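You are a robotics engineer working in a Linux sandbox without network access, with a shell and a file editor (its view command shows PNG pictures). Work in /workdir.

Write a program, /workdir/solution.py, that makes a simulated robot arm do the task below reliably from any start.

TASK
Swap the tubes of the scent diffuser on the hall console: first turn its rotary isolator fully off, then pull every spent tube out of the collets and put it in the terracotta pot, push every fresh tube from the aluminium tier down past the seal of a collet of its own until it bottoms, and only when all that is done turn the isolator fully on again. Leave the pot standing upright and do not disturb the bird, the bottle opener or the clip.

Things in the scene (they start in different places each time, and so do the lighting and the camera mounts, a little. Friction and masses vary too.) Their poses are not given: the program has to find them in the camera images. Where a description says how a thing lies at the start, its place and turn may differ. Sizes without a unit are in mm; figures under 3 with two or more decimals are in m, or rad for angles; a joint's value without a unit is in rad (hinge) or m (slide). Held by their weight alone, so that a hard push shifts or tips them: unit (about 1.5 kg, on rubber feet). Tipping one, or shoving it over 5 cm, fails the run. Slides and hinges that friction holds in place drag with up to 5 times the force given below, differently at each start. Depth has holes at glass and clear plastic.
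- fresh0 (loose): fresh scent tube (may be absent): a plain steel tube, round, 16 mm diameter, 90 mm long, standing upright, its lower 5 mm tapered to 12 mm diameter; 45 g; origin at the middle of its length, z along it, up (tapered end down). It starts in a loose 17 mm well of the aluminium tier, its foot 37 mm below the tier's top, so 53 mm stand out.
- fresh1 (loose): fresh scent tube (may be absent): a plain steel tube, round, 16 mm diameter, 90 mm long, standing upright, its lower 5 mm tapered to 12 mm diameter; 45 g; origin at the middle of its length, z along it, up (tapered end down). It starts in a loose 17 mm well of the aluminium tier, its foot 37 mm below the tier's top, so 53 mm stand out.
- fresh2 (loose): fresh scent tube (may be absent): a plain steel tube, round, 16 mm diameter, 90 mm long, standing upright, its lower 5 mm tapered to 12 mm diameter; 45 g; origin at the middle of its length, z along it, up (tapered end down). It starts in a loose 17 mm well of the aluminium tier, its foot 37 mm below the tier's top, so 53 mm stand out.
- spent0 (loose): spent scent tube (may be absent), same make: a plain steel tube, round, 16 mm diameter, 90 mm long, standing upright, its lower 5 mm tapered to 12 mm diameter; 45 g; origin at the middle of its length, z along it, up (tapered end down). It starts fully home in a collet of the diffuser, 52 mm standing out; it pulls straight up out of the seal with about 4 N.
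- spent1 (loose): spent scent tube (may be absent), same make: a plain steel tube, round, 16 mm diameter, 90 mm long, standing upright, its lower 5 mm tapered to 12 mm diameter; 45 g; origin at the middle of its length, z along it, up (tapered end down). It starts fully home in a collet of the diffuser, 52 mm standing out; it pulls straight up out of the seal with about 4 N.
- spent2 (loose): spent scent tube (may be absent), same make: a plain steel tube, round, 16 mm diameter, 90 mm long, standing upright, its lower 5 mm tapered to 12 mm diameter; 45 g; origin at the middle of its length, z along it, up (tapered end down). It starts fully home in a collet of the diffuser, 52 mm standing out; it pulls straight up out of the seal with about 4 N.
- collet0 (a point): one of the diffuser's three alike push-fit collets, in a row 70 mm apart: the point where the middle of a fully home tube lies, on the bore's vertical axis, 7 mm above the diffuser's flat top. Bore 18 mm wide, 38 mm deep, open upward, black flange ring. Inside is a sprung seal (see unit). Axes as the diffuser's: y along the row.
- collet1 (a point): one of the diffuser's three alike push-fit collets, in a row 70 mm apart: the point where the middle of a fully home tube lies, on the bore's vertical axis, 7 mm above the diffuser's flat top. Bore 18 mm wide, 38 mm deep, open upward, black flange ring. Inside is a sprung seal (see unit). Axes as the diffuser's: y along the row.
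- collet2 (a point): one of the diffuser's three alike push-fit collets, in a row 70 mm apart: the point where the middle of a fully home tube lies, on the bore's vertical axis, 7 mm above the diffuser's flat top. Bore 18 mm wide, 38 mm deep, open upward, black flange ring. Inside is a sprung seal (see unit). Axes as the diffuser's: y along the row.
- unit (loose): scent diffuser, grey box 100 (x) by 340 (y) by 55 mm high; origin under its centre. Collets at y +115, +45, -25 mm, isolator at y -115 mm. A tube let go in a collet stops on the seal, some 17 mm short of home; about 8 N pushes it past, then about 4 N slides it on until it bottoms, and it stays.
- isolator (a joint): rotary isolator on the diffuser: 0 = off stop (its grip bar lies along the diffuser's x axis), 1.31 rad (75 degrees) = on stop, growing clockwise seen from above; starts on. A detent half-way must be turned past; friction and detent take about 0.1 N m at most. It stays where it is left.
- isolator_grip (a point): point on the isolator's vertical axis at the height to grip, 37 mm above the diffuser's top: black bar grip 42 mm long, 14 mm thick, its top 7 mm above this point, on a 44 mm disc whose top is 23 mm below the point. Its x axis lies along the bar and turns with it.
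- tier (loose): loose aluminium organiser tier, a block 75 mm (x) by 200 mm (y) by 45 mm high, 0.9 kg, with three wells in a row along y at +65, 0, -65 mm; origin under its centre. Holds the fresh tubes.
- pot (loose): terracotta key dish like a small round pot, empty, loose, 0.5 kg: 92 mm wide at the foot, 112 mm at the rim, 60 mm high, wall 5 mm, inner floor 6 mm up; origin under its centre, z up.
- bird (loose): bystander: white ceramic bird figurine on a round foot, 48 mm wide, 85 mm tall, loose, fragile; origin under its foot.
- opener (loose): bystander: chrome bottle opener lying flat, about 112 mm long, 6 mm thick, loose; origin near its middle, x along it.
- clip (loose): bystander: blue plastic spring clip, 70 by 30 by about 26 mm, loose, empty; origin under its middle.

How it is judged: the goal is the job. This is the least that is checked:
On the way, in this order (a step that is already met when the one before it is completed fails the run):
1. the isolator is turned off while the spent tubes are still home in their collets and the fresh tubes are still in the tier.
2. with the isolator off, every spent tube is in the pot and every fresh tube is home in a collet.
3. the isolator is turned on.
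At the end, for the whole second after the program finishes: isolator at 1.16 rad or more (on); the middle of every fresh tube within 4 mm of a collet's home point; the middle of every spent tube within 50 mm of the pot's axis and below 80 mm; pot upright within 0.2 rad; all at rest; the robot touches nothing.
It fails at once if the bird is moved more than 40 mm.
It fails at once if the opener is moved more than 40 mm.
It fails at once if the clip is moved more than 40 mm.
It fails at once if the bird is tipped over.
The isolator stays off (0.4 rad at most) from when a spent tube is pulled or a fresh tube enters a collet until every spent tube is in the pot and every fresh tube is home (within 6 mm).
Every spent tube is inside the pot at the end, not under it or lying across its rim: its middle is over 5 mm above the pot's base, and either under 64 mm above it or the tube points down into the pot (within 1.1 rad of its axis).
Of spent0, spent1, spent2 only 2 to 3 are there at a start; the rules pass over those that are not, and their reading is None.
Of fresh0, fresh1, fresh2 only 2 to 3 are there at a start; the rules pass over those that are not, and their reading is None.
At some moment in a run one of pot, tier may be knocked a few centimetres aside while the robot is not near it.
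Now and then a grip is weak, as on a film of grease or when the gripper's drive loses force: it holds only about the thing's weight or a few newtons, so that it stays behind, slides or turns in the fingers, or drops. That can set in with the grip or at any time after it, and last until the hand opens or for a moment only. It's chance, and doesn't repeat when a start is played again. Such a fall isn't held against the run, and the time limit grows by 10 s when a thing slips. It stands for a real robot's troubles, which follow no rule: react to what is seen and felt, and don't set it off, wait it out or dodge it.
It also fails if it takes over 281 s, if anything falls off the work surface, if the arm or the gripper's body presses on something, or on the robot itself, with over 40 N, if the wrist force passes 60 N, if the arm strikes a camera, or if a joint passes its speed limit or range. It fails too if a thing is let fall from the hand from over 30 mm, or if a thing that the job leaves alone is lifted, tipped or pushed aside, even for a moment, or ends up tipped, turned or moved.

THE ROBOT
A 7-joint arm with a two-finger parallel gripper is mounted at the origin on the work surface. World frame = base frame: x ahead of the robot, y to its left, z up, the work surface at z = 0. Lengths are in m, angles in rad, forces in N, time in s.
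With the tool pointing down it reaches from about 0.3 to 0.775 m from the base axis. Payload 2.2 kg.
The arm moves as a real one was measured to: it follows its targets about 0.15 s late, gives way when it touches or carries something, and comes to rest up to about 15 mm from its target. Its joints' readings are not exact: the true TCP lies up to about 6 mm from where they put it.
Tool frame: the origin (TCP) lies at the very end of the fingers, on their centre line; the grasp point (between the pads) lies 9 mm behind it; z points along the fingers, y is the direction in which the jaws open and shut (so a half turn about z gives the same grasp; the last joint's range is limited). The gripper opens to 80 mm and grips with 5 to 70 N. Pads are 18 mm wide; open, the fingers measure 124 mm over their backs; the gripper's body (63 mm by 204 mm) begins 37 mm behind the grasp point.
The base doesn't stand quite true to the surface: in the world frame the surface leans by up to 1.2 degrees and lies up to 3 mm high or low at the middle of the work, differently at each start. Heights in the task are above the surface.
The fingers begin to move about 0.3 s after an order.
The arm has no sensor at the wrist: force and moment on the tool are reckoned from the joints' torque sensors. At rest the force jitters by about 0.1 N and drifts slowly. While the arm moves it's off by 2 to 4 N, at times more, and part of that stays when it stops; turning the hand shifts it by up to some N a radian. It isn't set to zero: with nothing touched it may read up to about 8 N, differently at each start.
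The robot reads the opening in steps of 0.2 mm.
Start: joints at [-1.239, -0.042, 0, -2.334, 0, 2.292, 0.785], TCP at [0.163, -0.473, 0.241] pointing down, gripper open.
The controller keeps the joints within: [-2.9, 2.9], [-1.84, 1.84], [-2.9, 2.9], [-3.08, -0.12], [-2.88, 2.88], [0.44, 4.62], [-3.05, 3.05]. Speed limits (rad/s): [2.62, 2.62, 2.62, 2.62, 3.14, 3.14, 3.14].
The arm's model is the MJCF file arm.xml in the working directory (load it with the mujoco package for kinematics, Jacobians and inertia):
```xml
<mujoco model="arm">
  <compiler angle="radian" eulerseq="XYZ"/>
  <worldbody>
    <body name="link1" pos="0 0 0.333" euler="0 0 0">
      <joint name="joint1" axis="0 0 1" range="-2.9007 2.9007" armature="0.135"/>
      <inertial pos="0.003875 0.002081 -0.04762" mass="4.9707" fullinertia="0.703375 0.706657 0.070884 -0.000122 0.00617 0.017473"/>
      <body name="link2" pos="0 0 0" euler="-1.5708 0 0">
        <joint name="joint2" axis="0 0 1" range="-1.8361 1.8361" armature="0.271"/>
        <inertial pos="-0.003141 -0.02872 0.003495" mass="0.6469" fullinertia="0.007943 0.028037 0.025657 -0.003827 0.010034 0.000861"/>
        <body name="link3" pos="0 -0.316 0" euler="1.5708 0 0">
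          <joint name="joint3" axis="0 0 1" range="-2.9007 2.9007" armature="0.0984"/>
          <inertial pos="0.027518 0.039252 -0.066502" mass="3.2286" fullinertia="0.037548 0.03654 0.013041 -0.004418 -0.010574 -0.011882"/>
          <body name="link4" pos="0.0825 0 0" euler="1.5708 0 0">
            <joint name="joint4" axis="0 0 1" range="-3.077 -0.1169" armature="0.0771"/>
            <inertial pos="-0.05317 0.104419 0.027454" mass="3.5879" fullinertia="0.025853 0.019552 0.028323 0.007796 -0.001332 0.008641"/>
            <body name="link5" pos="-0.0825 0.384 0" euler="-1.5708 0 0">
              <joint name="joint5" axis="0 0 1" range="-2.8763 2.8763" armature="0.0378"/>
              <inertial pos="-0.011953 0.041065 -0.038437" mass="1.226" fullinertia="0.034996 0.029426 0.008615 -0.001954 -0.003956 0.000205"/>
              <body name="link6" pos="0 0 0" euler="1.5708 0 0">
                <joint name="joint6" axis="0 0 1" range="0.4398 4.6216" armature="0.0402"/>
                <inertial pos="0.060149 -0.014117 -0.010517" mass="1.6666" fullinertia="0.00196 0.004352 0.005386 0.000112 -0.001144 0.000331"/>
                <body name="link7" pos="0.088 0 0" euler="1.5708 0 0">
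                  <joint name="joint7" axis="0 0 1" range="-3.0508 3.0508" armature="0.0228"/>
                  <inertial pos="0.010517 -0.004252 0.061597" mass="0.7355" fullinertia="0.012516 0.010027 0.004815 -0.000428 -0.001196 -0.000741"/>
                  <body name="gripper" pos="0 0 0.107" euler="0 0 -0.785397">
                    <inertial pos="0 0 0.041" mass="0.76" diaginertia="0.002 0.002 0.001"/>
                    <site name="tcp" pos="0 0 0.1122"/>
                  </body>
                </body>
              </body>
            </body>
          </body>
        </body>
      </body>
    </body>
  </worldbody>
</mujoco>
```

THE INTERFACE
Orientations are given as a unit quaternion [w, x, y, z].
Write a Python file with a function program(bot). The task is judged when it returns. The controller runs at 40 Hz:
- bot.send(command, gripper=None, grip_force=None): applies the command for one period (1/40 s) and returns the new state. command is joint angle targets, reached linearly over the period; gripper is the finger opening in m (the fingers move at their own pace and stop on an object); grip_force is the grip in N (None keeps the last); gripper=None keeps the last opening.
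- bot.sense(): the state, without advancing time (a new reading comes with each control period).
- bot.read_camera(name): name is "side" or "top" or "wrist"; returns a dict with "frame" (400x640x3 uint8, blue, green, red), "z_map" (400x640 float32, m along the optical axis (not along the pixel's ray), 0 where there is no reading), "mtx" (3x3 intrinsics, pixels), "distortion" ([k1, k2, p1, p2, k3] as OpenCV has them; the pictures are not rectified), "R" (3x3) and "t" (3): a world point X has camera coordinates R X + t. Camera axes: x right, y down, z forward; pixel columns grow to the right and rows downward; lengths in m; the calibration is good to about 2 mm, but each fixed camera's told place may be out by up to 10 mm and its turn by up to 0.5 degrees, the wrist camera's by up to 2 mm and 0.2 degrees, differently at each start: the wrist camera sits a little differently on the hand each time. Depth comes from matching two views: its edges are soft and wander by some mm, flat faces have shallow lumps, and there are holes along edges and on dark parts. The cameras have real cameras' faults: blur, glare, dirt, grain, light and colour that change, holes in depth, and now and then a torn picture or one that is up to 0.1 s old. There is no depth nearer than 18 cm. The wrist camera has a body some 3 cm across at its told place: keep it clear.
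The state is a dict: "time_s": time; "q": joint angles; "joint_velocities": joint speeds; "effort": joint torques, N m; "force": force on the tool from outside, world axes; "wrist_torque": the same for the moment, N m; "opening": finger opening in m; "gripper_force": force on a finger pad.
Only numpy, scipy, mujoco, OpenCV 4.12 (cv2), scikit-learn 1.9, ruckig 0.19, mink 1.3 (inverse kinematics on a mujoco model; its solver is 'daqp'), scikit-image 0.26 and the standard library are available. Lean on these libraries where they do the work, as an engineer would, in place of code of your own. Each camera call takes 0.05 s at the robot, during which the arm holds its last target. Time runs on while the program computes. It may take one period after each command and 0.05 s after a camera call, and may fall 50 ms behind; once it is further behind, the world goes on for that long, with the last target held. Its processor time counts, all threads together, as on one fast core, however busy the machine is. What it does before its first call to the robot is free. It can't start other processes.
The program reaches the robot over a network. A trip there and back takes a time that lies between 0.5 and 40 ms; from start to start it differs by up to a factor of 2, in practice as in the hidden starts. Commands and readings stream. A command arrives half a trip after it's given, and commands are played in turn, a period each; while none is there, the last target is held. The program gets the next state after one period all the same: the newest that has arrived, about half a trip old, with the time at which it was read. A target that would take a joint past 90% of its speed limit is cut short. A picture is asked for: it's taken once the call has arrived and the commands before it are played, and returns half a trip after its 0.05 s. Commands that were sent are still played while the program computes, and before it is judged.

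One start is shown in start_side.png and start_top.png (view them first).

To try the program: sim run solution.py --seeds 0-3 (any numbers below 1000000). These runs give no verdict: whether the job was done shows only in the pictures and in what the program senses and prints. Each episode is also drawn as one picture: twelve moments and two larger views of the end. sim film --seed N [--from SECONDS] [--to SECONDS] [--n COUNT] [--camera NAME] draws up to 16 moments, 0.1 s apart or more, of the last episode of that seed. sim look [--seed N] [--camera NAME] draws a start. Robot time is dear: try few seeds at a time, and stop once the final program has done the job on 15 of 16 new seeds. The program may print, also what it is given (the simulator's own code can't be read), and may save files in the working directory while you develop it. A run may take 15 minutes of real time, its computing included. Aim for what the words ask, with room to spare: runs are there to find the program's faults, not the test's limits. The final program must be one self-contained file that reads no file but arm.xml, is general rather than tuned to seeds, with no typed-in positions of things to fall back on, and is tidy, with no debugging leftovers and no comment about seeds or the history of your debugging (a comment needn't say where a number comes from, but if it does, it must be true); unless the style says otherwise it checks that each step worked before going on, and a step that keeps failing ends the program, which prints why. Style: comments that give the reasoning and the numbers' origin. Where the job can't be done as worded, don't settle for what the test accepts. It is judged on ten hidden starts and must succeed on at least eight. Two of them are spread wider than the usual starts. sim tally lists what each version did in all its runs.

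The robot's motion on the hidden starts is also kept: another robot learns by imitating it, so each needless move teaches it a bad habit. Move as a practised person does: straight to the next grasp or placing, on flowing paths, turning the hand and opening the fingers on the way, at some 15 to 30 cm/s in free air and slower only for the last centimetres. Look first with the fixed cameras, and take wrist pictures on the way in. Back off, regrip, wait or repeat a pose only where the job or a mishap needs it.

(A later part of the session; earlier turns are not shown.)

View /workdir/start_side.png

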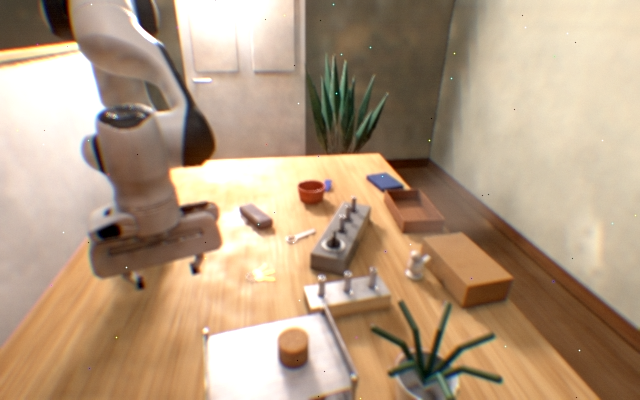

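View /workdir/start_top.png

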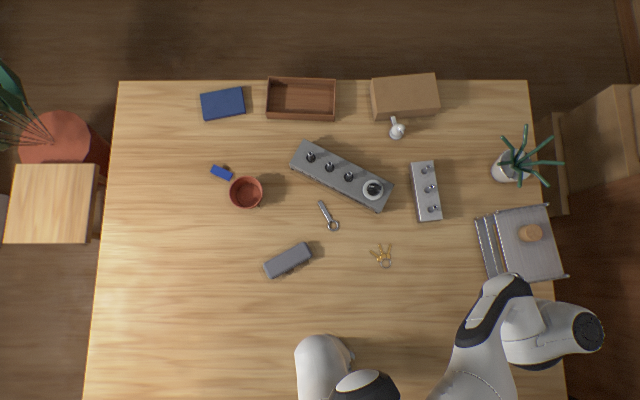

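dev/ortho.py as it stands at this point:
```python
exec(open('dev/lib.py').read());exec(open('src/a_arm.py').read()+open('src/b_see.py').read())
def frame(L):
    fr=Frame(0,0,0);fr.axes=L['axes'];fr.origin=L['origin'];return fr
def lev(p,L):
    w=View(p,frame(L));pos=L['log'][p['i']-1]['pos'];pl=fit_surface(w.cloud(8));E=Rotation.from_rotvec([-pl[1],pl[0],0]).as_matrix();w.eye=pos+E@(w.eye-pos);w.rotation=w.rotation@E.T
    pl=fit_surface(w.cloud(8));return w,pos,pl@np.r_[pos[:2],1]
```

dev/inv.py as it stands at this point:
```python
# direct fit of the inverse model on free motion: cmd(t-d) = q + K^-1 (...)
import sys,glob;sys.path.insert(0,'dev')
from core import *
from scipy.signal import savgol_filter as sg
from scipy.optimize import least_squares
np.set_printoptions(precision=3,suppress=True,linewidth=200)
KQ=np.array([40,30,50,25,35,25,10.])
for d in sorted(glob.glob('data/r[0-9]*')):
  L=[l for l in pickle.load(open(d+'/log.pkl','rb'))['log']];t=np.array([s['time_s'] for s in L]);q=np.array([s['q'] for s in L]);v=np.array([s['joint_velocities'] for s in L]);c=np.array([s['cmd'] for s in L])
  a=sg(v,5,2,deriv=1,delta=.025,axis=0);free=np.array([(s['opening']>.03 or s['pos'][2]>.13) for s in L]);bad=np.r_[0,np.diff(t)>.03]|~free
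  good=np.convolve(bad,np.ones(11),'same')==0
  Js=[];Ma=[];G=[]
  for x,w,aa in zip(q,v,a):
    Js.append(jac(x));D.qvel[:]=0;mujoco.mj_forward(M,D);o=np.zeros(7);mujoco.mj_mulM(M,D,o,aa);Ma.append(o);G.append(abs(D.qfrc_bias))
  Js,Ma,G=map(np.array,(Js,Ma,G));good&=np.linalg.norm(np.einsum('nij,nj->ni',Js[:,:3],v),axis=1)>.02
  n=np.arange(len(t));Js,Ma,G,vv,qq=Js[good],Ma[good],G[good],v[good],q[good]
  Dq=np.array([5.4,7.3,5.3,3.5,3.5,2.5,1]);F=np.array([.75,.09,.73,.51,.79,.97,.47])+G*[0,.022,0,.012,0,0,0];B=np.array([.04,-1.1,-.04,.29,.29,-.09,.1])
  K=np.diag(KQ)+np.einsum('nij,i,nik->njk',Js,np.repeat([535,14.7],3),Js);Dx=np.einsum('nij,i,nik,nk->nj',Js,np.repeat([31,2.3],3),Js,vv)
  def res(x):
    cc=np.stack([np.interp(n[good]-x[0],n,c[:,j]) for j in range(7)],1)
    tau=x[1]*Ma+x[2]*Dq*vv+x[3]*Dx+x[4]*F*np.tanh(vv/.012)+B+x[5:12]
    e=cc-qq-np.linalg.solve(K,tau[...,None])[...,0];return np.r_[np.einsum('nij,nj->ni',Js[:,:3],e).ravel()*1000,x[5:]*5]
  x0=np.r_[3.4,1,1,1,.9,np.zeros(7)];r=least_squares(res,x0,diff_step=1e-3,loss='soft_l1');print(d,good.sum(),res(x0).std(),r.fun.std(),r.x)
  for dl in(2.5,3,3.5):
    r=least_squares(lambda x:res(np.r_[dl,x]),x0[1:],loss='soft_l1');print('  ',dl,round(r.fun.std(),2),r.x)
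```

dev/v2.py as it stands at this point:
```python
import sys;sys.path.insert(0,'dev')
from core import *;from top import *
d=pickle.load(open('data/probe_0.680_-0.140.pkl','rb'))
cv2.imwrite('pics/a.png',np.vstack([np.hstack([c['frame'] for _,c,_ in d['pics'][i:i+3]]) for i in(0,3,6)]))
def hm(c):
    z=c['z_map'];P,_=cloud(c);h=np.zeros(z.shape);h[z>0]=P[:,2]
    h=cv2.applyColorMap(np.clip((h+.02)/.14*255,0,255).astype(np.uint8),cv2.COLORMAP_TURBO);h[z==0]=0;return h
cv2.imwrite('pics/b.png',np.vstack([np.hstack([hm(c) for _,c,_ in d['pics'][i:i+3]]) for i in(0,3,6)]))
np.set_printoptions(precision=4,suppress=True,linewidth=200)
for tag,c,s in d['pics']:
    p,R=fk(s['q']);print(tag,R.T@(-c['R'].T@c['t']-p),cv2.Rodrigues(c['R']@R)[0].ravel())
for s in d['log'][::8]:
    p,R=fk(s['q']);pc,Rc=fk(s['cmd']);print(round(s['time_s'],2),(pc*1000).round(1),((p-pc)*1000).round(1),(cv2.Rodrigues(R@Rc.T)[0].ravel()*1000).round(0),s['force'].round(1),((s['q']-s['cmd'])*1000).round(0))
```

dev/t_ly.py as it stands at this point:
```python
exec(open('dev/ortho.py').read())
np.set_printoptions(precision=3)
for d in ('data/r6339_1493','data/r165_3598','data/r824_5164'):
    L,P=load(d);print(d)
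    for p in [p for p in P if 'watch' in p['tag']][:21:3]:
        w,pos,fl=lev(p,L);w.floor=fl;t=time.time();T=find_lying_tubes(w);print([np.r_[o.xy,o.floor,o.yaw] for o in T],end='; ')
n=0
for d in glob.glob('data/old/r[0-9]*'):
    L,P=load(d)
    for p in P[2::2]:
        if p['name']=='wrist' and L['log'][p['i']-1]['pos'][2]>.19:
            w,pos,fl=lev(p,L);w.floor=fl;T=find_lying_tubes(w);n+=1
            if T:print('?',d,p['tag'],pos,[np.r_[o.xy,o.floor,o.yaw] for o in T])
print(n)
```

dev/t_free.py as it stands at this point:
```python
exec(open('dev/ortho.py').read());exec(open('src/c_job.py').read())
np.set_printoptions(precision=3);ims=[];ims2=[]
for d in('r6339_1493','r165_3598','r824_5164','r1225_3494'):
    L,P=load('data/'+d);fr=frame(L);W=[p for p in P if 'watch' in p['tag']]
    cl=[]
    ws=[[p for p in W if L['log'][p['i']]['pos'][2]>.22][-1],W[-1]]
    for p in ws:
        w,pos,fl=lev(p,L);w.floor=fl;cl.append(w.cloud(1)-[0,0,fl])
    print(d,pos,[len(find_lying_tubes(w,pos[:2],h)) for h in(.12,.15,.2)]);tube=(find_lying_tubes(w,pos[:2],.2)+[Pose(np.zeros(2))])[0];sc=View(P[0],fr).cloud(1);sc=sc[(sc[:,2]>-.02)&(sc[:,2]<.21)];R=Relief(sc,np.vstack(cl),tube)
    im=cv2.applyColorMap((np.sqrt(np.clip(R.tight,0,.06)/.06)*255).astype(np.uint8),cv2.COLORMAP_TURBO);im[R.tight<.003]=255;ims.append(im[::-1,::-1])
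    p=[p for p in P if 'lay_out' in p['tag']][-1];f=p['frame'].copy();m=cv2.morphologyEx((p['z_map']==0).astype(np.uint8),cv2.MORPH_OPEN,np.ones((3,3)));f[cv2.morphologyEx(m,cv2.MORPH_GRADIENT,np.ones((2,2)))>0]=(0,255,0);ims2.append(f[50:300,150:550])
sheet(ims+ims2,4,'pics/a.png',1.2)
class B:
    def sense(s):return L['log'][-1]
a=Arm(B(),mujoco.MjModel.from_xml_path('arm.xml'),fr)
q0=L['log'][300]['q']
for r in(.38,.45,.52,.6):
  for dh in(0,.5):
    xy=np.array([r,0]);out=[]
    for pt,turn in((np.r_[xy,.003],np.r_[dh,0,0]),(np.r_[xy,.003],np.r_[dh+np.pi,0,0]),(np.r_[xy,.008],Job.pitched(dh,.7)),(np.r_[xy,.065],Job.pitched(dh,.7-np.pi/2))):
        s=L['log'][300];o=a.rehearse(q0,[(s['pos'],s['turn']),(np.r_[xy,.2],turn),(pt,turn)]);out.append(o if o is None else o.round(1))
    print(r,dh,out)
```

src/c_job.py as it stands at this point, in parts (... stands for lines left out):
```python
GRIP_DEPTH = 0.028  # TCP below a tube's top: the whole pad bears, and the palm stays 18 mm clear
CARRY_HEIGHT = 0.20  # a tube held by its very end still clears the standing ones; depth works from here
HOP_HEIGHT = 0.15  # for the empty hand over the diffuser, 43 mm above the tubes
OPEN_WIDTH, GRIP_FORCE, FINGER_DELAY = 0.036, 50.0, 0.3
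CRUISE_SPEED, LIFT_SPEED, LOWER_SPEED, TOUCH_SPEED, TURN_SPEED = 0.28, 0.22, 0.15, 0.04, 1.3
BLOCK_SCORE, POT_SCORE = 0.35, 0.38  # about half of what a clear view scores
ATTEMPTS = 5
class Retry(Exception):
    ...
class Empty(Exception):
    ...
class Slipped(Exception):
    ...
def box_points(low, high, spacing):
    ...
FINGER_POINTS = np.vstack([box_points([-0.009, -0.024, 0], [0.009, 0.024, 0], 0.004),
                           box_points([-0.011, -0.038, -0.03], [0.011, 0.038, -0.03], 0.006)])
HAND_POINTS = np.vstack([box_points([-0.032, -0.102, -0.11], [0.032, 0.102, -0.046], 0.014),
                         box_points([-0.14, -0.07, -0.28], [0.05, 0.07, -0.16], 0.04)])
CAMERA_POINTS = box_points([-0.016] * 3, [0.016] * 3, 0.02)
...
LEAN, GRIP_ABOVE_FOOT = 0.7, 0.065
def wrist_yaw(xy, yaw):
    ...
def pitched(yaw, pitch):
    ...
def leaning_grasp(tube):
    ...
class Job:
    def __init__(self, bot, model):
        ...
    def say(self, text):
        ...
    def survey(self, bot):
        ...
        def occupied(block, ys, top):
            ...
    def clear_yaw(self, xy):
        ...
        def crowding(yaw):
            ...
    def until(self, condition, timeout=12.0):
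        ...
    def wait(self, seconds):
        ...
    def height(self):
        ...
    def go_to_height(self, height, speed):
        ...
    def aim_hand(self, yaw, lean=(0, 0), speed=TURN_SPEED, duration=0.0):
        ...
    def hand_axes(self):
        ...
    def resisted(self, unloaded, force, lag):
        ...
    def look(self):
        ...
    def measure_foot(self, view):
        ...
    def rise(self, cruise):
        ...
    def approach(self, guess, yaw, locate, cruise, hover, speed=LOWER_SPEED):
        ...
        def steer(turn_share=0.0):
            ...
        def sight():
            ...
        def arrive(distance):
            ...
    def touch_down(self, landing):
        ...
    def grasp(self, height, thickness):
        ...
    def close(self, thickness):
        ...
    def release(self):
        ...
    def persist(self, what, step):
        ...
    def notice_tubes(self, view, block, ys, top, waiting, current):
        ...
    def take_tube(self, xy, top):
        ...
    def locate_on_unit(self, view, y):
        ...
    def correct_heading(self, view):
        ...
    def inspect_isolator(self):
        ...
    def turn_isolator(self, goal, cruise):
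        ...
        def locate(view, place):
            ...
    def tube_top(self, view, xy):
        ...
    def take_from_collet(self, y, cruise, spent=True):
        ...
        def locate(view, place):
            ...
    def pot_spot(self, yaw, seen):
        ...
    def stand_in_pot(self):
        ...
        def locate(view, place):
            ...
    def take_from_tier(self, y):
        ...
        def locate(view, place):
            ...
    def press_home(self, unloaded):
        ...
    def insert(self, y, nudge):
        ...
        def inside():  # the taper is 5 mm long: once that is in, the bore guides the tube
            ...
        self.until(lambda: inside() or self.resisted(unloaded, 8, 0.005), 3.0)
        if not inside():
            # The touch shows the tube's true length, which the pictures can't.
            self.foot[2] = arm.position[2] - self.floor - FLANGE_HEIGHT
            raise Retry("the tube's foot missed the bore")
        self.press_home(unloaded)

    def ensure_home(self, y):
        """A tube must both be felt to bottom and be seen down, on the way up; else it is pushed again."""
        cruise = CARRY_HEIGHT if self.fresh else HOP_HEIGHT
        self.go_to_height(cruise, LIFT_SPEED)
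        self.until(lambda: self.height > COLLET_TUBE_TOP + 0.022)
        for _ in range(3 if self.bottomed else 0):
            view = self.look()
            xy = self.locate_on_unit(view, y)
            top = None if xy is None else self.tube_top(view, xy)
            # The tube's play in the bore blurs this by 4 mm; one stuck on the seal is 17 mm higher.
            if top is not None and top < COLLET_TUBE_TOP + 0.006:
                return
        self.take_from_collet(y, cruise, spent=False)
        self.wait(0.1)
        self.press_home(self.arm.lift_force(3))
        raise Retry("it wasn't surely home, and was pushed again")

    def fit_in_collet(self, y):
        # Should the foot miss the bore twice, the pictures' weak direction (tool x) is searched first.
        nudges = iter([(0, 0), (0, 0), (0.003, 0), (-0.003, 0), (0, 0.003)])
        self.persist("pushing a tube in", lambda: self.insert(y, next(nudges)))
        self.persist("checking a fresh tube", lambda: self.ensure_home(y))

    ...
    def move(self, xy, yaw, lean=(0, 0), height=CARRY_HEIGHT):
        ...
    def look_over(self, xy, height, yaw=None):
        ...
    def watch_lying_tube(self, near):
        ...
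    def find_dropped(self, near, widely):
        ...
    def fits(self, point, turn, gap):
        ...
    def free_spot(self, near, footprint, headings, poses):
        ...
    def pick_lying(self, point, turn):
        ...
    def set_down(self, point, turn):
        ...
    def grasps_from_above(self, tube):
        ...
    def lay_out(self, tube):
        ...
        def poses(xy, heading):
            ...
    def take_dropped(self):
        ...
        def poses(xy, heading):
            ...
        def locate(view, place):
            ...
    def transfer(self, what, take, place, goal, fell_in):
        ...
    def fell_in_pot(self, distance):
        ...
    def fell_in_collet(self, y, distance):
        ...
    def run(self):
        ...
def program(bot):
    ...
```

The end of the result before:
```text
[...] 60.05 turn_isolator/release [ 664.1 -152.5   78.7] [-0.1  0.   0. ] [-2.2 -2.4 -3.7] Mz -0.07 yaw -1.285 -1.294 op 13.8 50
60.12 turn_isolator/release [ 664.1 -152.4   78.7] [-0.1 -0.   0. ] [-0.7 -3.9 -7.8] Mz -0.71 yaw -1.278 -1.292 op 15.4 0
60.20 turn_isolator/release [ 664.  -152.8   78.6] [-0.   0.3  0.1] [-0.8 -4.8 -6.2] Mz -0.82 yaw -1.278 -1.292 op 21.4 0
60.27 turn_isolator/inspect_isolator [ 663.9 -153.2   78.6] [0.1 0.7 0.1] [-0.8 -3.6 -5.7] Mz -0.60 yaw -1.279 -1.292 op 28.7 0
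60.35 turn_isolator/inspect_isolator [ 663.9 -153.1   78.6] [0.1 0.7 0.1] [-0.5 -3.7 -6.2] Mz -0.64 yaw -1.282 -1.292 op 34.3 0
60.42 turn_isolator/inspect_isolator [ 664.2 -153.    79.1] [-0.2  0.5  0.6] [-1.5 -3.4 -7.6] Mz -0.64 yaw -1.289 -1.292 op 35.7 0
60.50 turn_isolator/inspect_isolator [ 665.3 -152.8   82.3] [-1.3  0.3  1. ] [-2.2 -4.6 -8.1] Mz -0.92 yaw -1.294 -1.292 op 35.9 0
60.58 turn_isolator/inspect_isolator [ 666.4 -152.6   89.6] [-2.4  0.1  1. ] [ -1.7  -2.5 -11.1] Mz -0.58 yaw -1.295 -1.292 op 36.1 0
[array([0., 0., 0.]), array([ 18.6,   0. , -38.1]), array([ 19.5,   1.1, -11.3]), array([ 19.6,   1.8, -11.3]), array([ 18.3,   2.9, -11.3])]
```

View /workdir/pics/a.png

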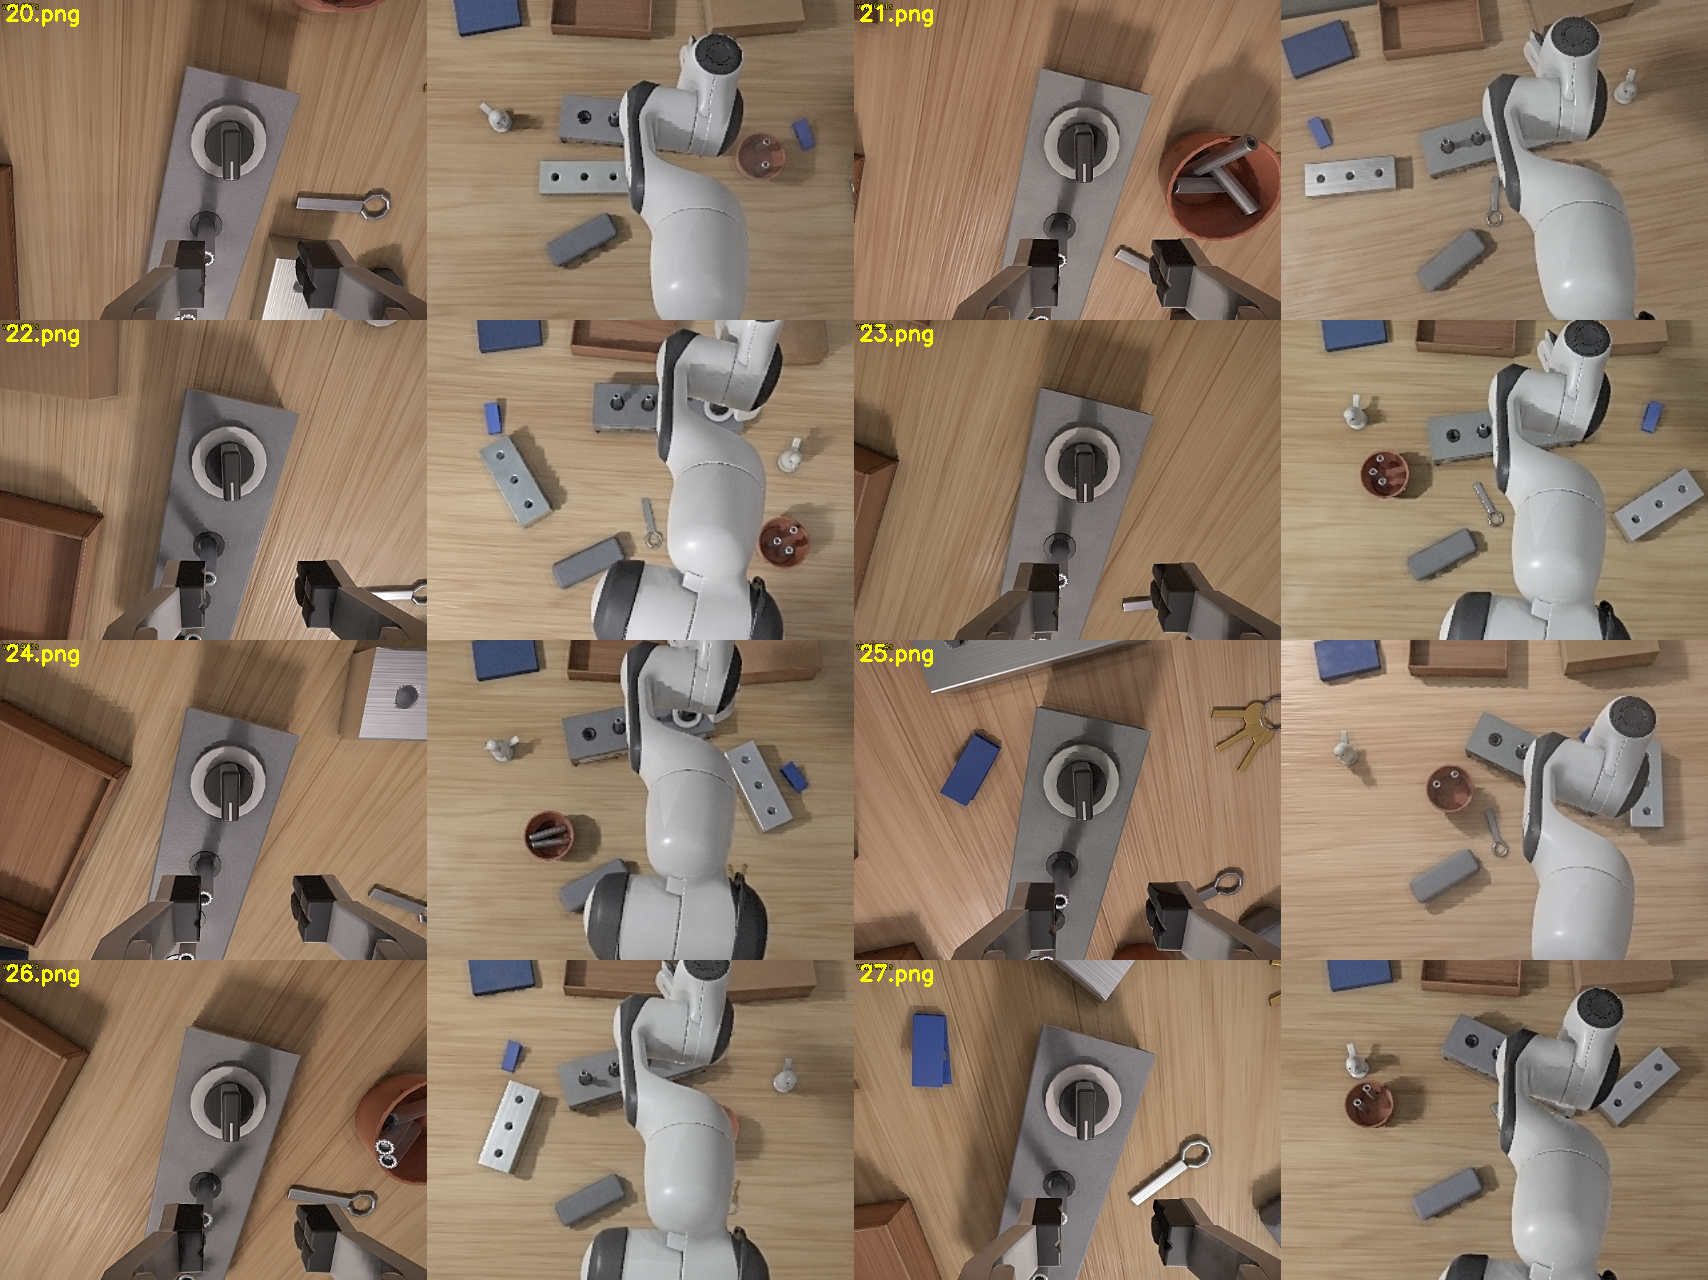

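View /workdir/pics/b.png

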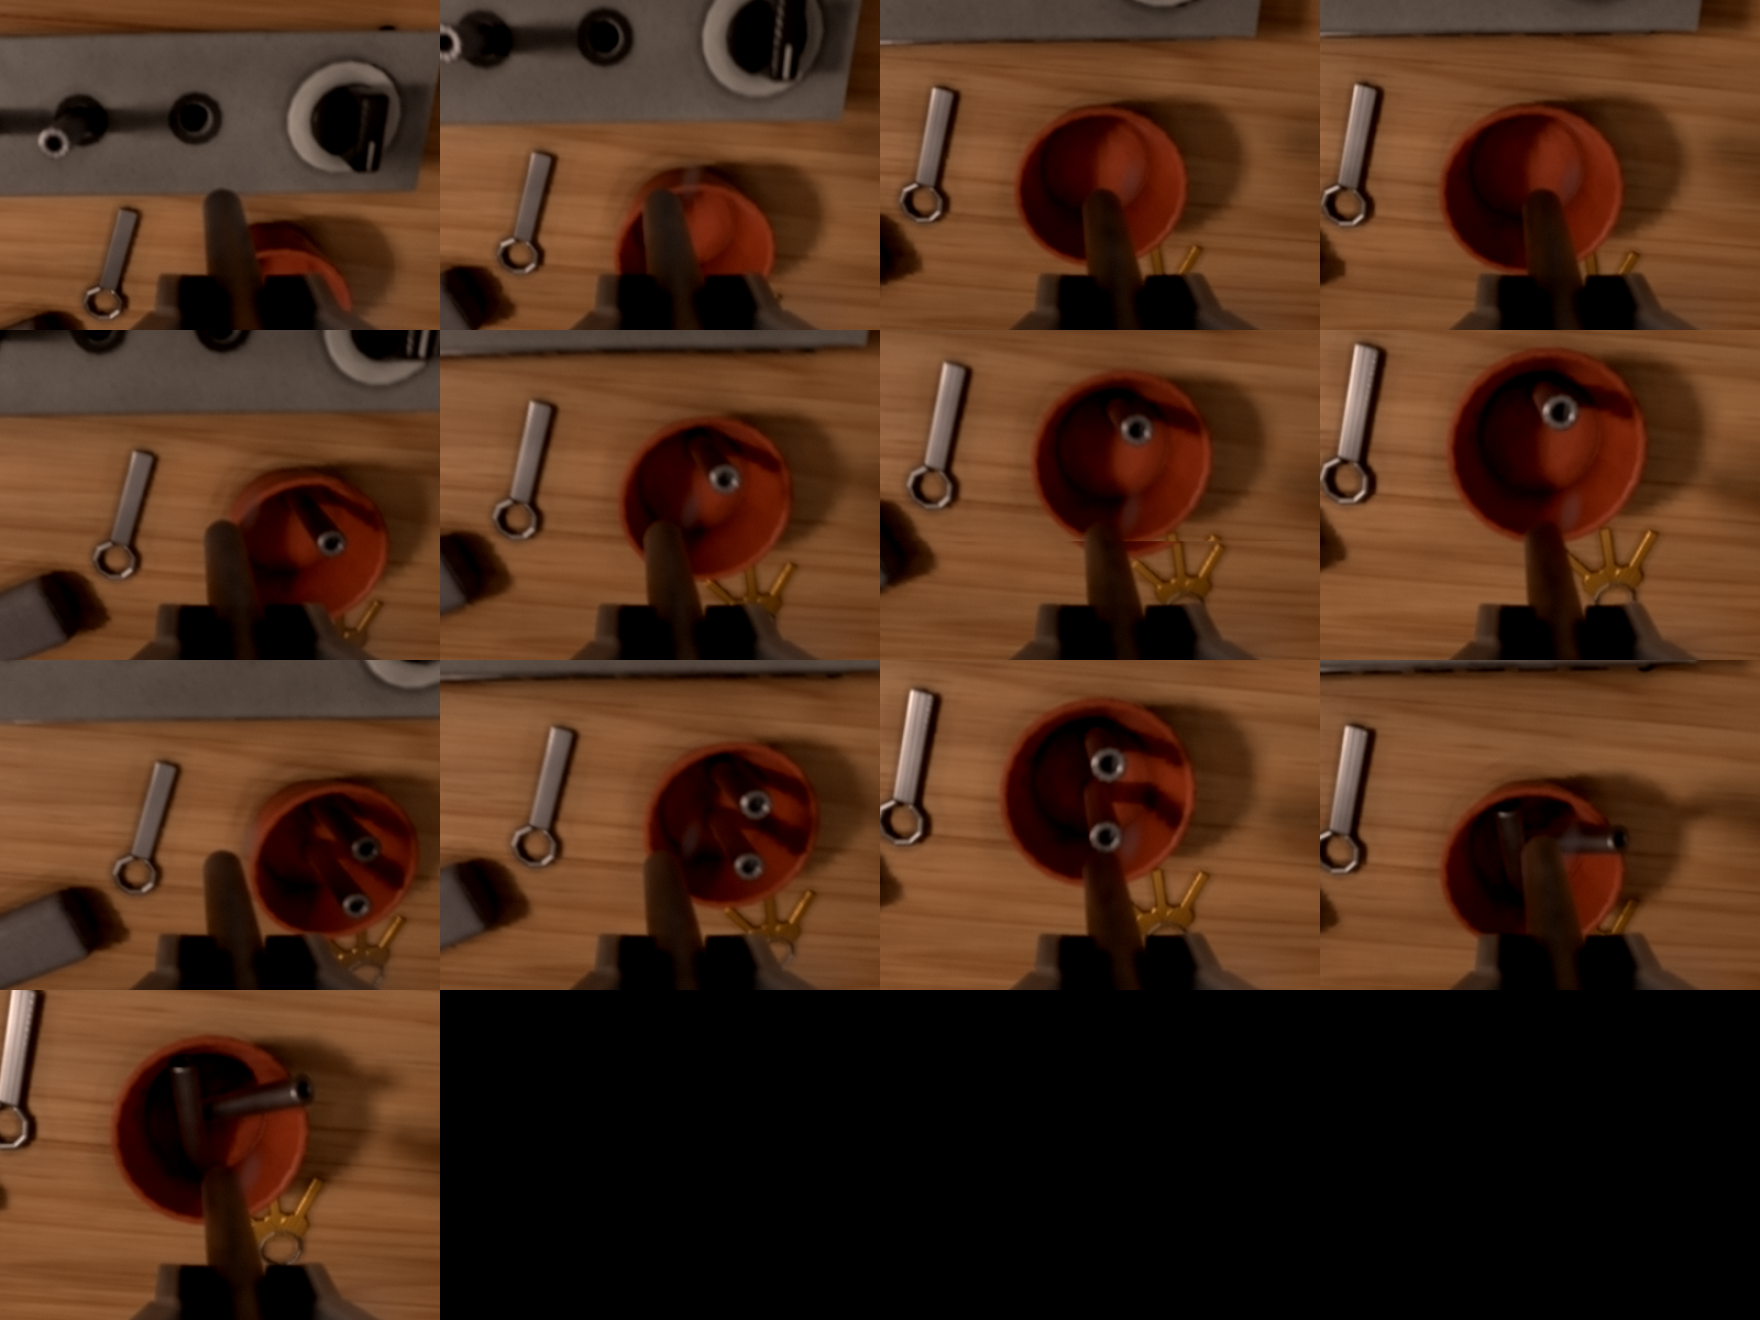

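```bash
cd /workdir; cat > dev/margin.py <<'E'
exec(open('dev/lib.py').read())
for d in sorted(glob.glob('data/r[0-9]*')):
    l=pickle.load(open(d+'/log.pkl','rb'))['log'];o=[]
    for i in range(1,len(l)):
        if l[i]['tag']=='insert/press_home' and l[i-1]['tag']!=l[i]['tag']:
            j=next(k for k in range(i,len(l)) if l[k]['foot'] is None)-1;s=l[i];m=next(k for k in range(i,0,-1) if l[k]['pos'][2]-l[k]['floor']-l[k]['foot'][2]>.056)
            f0=np.mean([x['force'] for x in l[m-12:m-2]],0);fm=np.array([x['force']-f0 for x in l[m:i+3]])
            o.append(f"foot{s['foot']*1000} lag{l[m]['lag'][:2]*1000} F{abs(fm).max(0)} short {(l[j]['pos'][2]-l[j]['floor']-.017-s['foot'][2])*1000:.1f}")
    print(d,*o,sep='\n   ')
E
python dev/margin.py; python - <<'E'
exec(open('/workdir/dev/lib.py').read())
os.chdir('/workdir');plot('data/r4506_1833','pics/a.png',5,37)
E
```

View /workdir/pics/a.png

```text
data/r1009_3727
   foot[ 0.2  0.5 61.7] lag[ 0. -0.] F[1.6 1.8 2.4] short -0.1
   foot[-0.5  0.3 62.1] lag[0.1 0.1] F[2.9 2.4 2.4] short 0.1
   foot[-0.3  0.4 61.9] lag[0.3 0.3] F[2.3 3.3 2. ] short 0.1
data/r1090_1115
   foot[-0.4 -1.5 62.2] lag[ 0.4 -0.2] F[1.7 2.3 1.5] short -1.2
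   foot[-1.2 -1.8 62. ] lag[-0.1 -0.2] F[1.8 1.5 1.3] short -0.7
data/r1869_2304
   foot[-0.8 -0.1 63.2] lag[0.2 0.1] F[1.8 2.3 2.6] short 0.2
   foot[-1.3  0.1 63.2] lag[0.1 0. ] F[1.9 1.8 1.5] short 0.3
   foot[-1.9  0.3 63.1] lag[-0.   0.4] F[2.9 2.2 2.4] short 0.6
data/r2099_3687
   foot[-1.3 -1.8 63.2] lag[-0.1 -0.9] F[2.  1.8 1.8] short -0.3
   foot[-0.3 -1.  62.9] lag[ 0.8 -0.4] F[2.2 2.3 2.4] short -0.4
data/r406_1533
   foot[ 0.2 -0.4 62. ] lag[ 0.8 -0.2] F[1.7 1.3 2.8] short 0.3
   foot[ 0.3 -0.4 62.1] lag[ 0.9 -0.1] F[1.6 2.2 5.3] short 4.1
data/r4116_1497
   foot[-2.   0.5 63. ] lag[0.1 0.2] F[1.7 2.1 1.9] short 0.4
   foot[-1.9 -0.  63.2] lag[ 0.2 -0.1] F[2.  2.2 2.6] short 0.6
   foot[-1.   0.3 62.7] lag[0.2 0.2] F[1.6 1.2 1.3] short 0.5
data/r4331_1904
   foot[-0.2 -1.  62.7] lag[ 0.5 -0.4] F[3.7 2.  1.3] short -0.7
   foot[-0.7 -1.2 62.8] lag[ 0.  -0.5] F[1.7 2.8 2.9] short -0.5
data/r4506_1833
   foot[ 0.9 -0.5 61.8] lag[ 0.3 -0. ] F[1.7 2.2 2.6] short -1.0
   foot[-0.1  0.2 62. ] lag[ 0.4 -0.2] F[1.7 2.8 1.9] short -1.0
```

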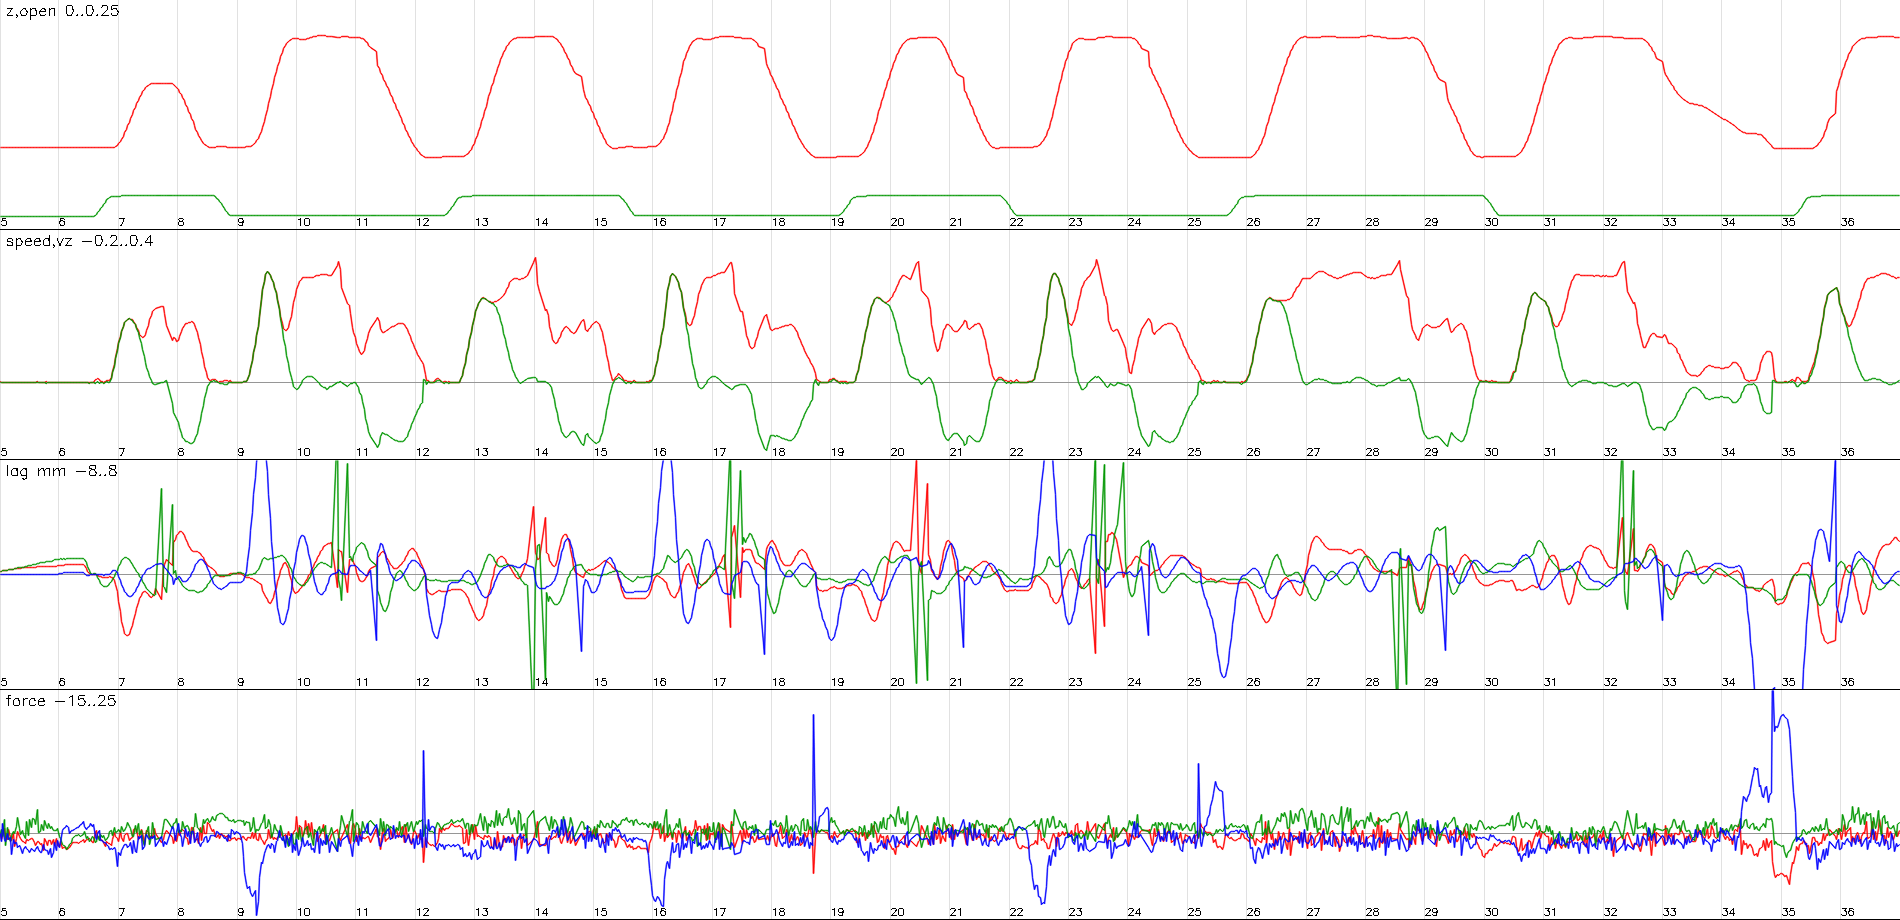

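```bash
cd /workdir; export OMP_NUM_THREADS=1 OPENBLAS_NUM_THREADS=1; python - <<'E'
exec(open('dev/ortho.py').read())
L,P=load('data/r406_1533');show(L,32.0,32.9,3);show(L,35.3,37.3,3)
l=L['log'];print([(round(s['time_s'],1),s['foot']*1000,round(s['floor']*1000,1),round(s['gripper_force'])) for s in l if 32<s['time_s']<37 and s['foot'] is not None][::10])
exec(open('src/c_job.py').read())
for p in P:
    if p['tag'].endswith('ensure_home'):
        w,pos,fl=lev(p,L);w.floor=fl;xy=find_on_unit(w,0,pos[:2],.012);print(Job.tube_top(None,w,xy))
E
```

```text
32.01 take_tube/grasp [ 596.1 -364.3   90.4] [ 0.8 -0.8 -0.9] [-1.5  1.5  2.4] Mz 0.01 yaw -0.378 -0.382 op 36.1 0
32.08 grasp/close  [ 596.1 -364.4   79.1] [ 0.9 -0.7 -0.3] [-2.2  2.5  1.6] Mz 0.03 yaw -0.379 -0.382 op 36.1 0
32.16 grasp/close  [ 596.3 -364.8   69.7] [ 0.6 -0.4  0.4] [-1.4  2.9  1.8] Mz 0.05 yaw -0.380 -0.382 op 36.1 0
32.23 grasp/close  [ 596.7 -365.2   64.3] [0.2 0.1 0.6] [-0.6  0.4  0.9] Mz 0.02 yaw -0.380 -0.382 op 36.1 0
32.31 grasp/close  [ 597.  -365.5   62.7] [-0.1  0.3  0.4] [-1.2  0.  -0.9] Mz -0.02 yaw -0.380 -0.382 op 36.1 0
32.38 grasp/close  [ 597.2 -365.6   62.8] [-0.3  0.4 -0. ] [-1.4 -0.1  0.7] Mz -0.03 yaw -0.380 -0.382 op 35.3 0
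32.46 grasp/close  [ 597.3 -365.6   62.9] [-0.4  0.5 -0.1] [-1.5  0.1  0.7] Mz -0.03 yaw -0.381 -0.382 op 29.8 0
32.53 grasp/close  [ 597.3 -365.6   62.9] [-0.4  0.5 -0.1] [-2.2  0.9  1.3] Mz -0.02 yaw -0.380 -0.382 op 22.8 0
32.61 grasp/close  [ 597.3 -365.7   62.9] [-0.4  0.5 -0.1] [-2.6  0.3  1.6] Mz -0.03 yaw -0.381 -0.382 op 15.4 22
32.68 grasp/close  [ 597.3 -365.7   62.9] [-0.4  0.5 -0.1] [-2.4  0.6  1.5] Mz -0.03 yaw -0.381 -0.382 op 15.0 50
32.76 approach/rise [ 597.3 -365.7   62.9] [-0.3  0.5 -0.1] [-2.1  1.   1.2] Mz -0.02 yaw -0.381 -0.382 op 15.0 50
32.83 approach/rise [ 597.3 -365.7   62.9] [-0.3  0.5 -0.1] [-2.1  1.2  0.6] Mz -0.01 yaw -0.381 -0.382 op 15.0 50
35.32 fit_in_collet/insert [590.1 -57.6 141. ] [ 0.3 -0.8  0.7] [-1.   2.1  1.4] Mz 0.04 yaw -0.382 -0.382 op 15.4 16
35.39 fit_in_collet/insert [589.4 -58.  133.8] [ 0.5 -0.   0.2] [-1.9  2.3  1.1] Mz 0.02 yaw -0.384 -0.382 op 15.8 4
35.47 fit_in_collet/insert [589.  -58.7 128.1] [ 0.8  0.7 -0.1] [-1.7  1.5  0.1] Mz 0.01 yaw -0.385 -0.382 op 15.0 50
35.54 fit_in_collet/insert [588.9 -58.9 124. ] [ 0.8  0.9 -0.2] [-0.3 -0.6  2. ] Mz -0.01 yaw -0.385 -0.382 op 15.0 50
35.62 fit_in_collet/insert [589.  -58.4 121.5] [ 0.8  0.4 -0.2] [-0.8 -0.6  0.6] Mz -0.02 yaw -0.385 -0.382 op 15.0 50
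35.69 fit_in_collet/insert [589.  -57.8 119.9] [ 0.8 -0.2 -0. ] [0.3 2.  0.5] Mz 0.06 yaw -0.384 -0.382 op 15.0 50
35.77 fit_in_collet/insert [589.  -57.3 118.7] [ 0.8 -0.7  0.3] [-0.6  3.2  1.2] Mz 0.07 yaw -0.383 -0.382 op 15.0 50
35.84 fit_in_collet/insert [588.9 -57.3 117.1] [ 0.9 -0.7  0.5] [-1.   2.5  2. ] Mz 0.04 yaw -0.383 -0.382 op 15.0 50
35.92 fit_in_collet/insert [588.9 -57.7 114.6] [ 0.9 -0.3  0.7] [0.2 1.6 3.2] Mz 0.04 yaw -0.383 -0.382 op 15.0 50
35.99 fit_in_collet/insert [589.3 -57.8 111.7] [ 0.4 -0.1  0.6] [-1.   3.5  6.4] Mz 0.05 yaw -0.383 -0.382 op 15.0 50
36.07 fit_in_collet/insert [589.7 -57.2 109.4] [ 0.  -0.7 -0.1] [-1.8  3.5  1.9] Mz 0.05 yaw -0.383 -0.382 op 15.0 50
36.14 fit_in_collet/insert [589.6 -57.  106.5] [ 0.2 -1.  -0.2] [-0.3  2.1  2.7] Mz 0.04 yaw -0.383 -0.382 op 15.0 50
36.22 insert/press_home [589.4 -56.9 103.3] [ 0.4 -1.1  0. ] [-1.6  2.3  1.8] Mz 0.01 yaw -0.382 -0.382 op 15.0 50
36.29 insert/press_home [589.3 -56.9 100. ] [ 0.4 -1.1  0.3] [0.3 4.  3.7] Mz 0.07 yaw -0.382 -0.382 op 15.0 50
36.37 insert/press_home [589.5 -56.8  96.4] [ 0.3 -1.2  0.3] [-0.7  2.8  8.7] Mz 0.08 yaw -0.382 -0.382 op 15.0 50
36.44 insert/press_home [590.1 -57.1  94.6] [-0.3 -0.9 -1.7] [-1.8  2.9  7.4] Mz 0.05 yaw -0.382 -0.382 op 15.0 50
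36.52 insert/press_home [590.1 -57.1  94.2] [-0.3 -0.9 -5. ] [-2.7  2.1 11.3] Mz 0.03 yaw -0.382 -0.382 op 15.0 50
36.59 insert/press_home [590.3 -57.1  93.9] [-0.5 -0.9 -8.4] [-3.8  2.1 12.7] Mz 0.02 yaw -0.383 -0.382 op 15.0 50
36.67 insert/press_home [590.2 -57.1  92.8] [ -0.4  -0.9 -11. ] [-2.5  3.1 11. ] Mz 0.05 yaw -0.382 -0.382 op 15.0 50
36.74 insert/press_home [589.9 -56.9  89.2] [ -0.1  -1.1 -11.2] [-3.5  2.2 10.8] Mz 0.01 yaw -0.382 -0.382 op 15.0 50
36.82 insert/press_home [589.7 -56.8  84. ] [ 0.  -1.2 -9.8] [-4.2  2.8 10.3] Mz 0.00 yaw -0.382 -0.382 op 15.0 50
36.89 insert/press_home [589.7 -56.7  78.7] [ 0.1 -1.3 -8.3] [-6.3  2.5 28. ] Mz 0.09 yaw -0.382 -0.382 op 15.0 50
36.97 press_home/release [591.1 -56.8  77.9] [ -1.4  -1.1 -11.2] [-6.9  2.2 20.1] Mz 0.02 yaw -0.382 -0.382 op 15.0 50
37.04 press_home/release [591.1 -56.8  77.8] [ -1.3  -1.2 -14.8] [-7.5  2.  22.4] Mz 0.02 yaw -0.382 -0.382 op 15.0 50
37.12 press_home/release [591.1 -56.6  77.8] [ -0.9  -1.  -18. ] [-5.8 -0.2 21. ] Mz 0.00 yaw -0.381 -0.382 op 15.0 50
37.19 press_home/release [591.2 -56.6  77.8] [ -0.3  -0.4 -19.3] [-5.4  1.1 16.7] Mz 0.04 yaw -0.381 -0.382 op 15.0 50
37.27 press_home/release [591.1 -56.6  78.1] [ -0.   -0.2 -17.5] [-1.   1.7  6.1] Mz 0.07 yaw -0.381 -0.382 op 15.8 4
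[(32.7, array([-0.6, -0.3, 62.1]), np.float64(-7.2), 50), (33.0, array([-0.6, -0.3, 62.1]), np.float64(-7.2), 50), (33.2, array([-0.6, -0.3, 62.1]), np.float64(-7.2), 50), (33.5, array([-0.6, -0.3, 62.1]), np.float64(-7.2), 50), (33.7, array([-0.6, -0.3, 62.1]), np.float64(-7.2), 50), (34.0, array([-0.6, -0.3, 62.1]), np.float64(-7.2), 50), (34.2, array([-0.6, -0.3, 62.1]), np.float64(-7.2), 50), (34.5, array([ 0.6, -0.3, 62.1]), np.float64(-5.8), 50), (34.9, array([ 0.3, -0.4, 62.1]), np.float64(-5.5), 50), (35.2, array([ 0.3, -0.4, 62.1]), np.float64(-5.5), 50), (35.4, array([ 0.3, -0.4, 62.1]), np.float64(-5.5), 50), (35.7, array([ 0.3, -0.4, 62.1]), np.float64(-5.5), 50), (35.9, array([ 0.3, -0.4, 62.1]), np.float64(-5.5), 50), (36.2, array([ 0.3, -0.4, 62.1]), np.float64(-5.5), 50), (36.4, array([ 0.3, -0.4, 62.1]), np.float64(-5.5), 50), (36.7, array([ 0.3, -0.4, 62.1]), np.float64(-5.5), 50)]
0.10837797860300721
0.10885731598327482
```

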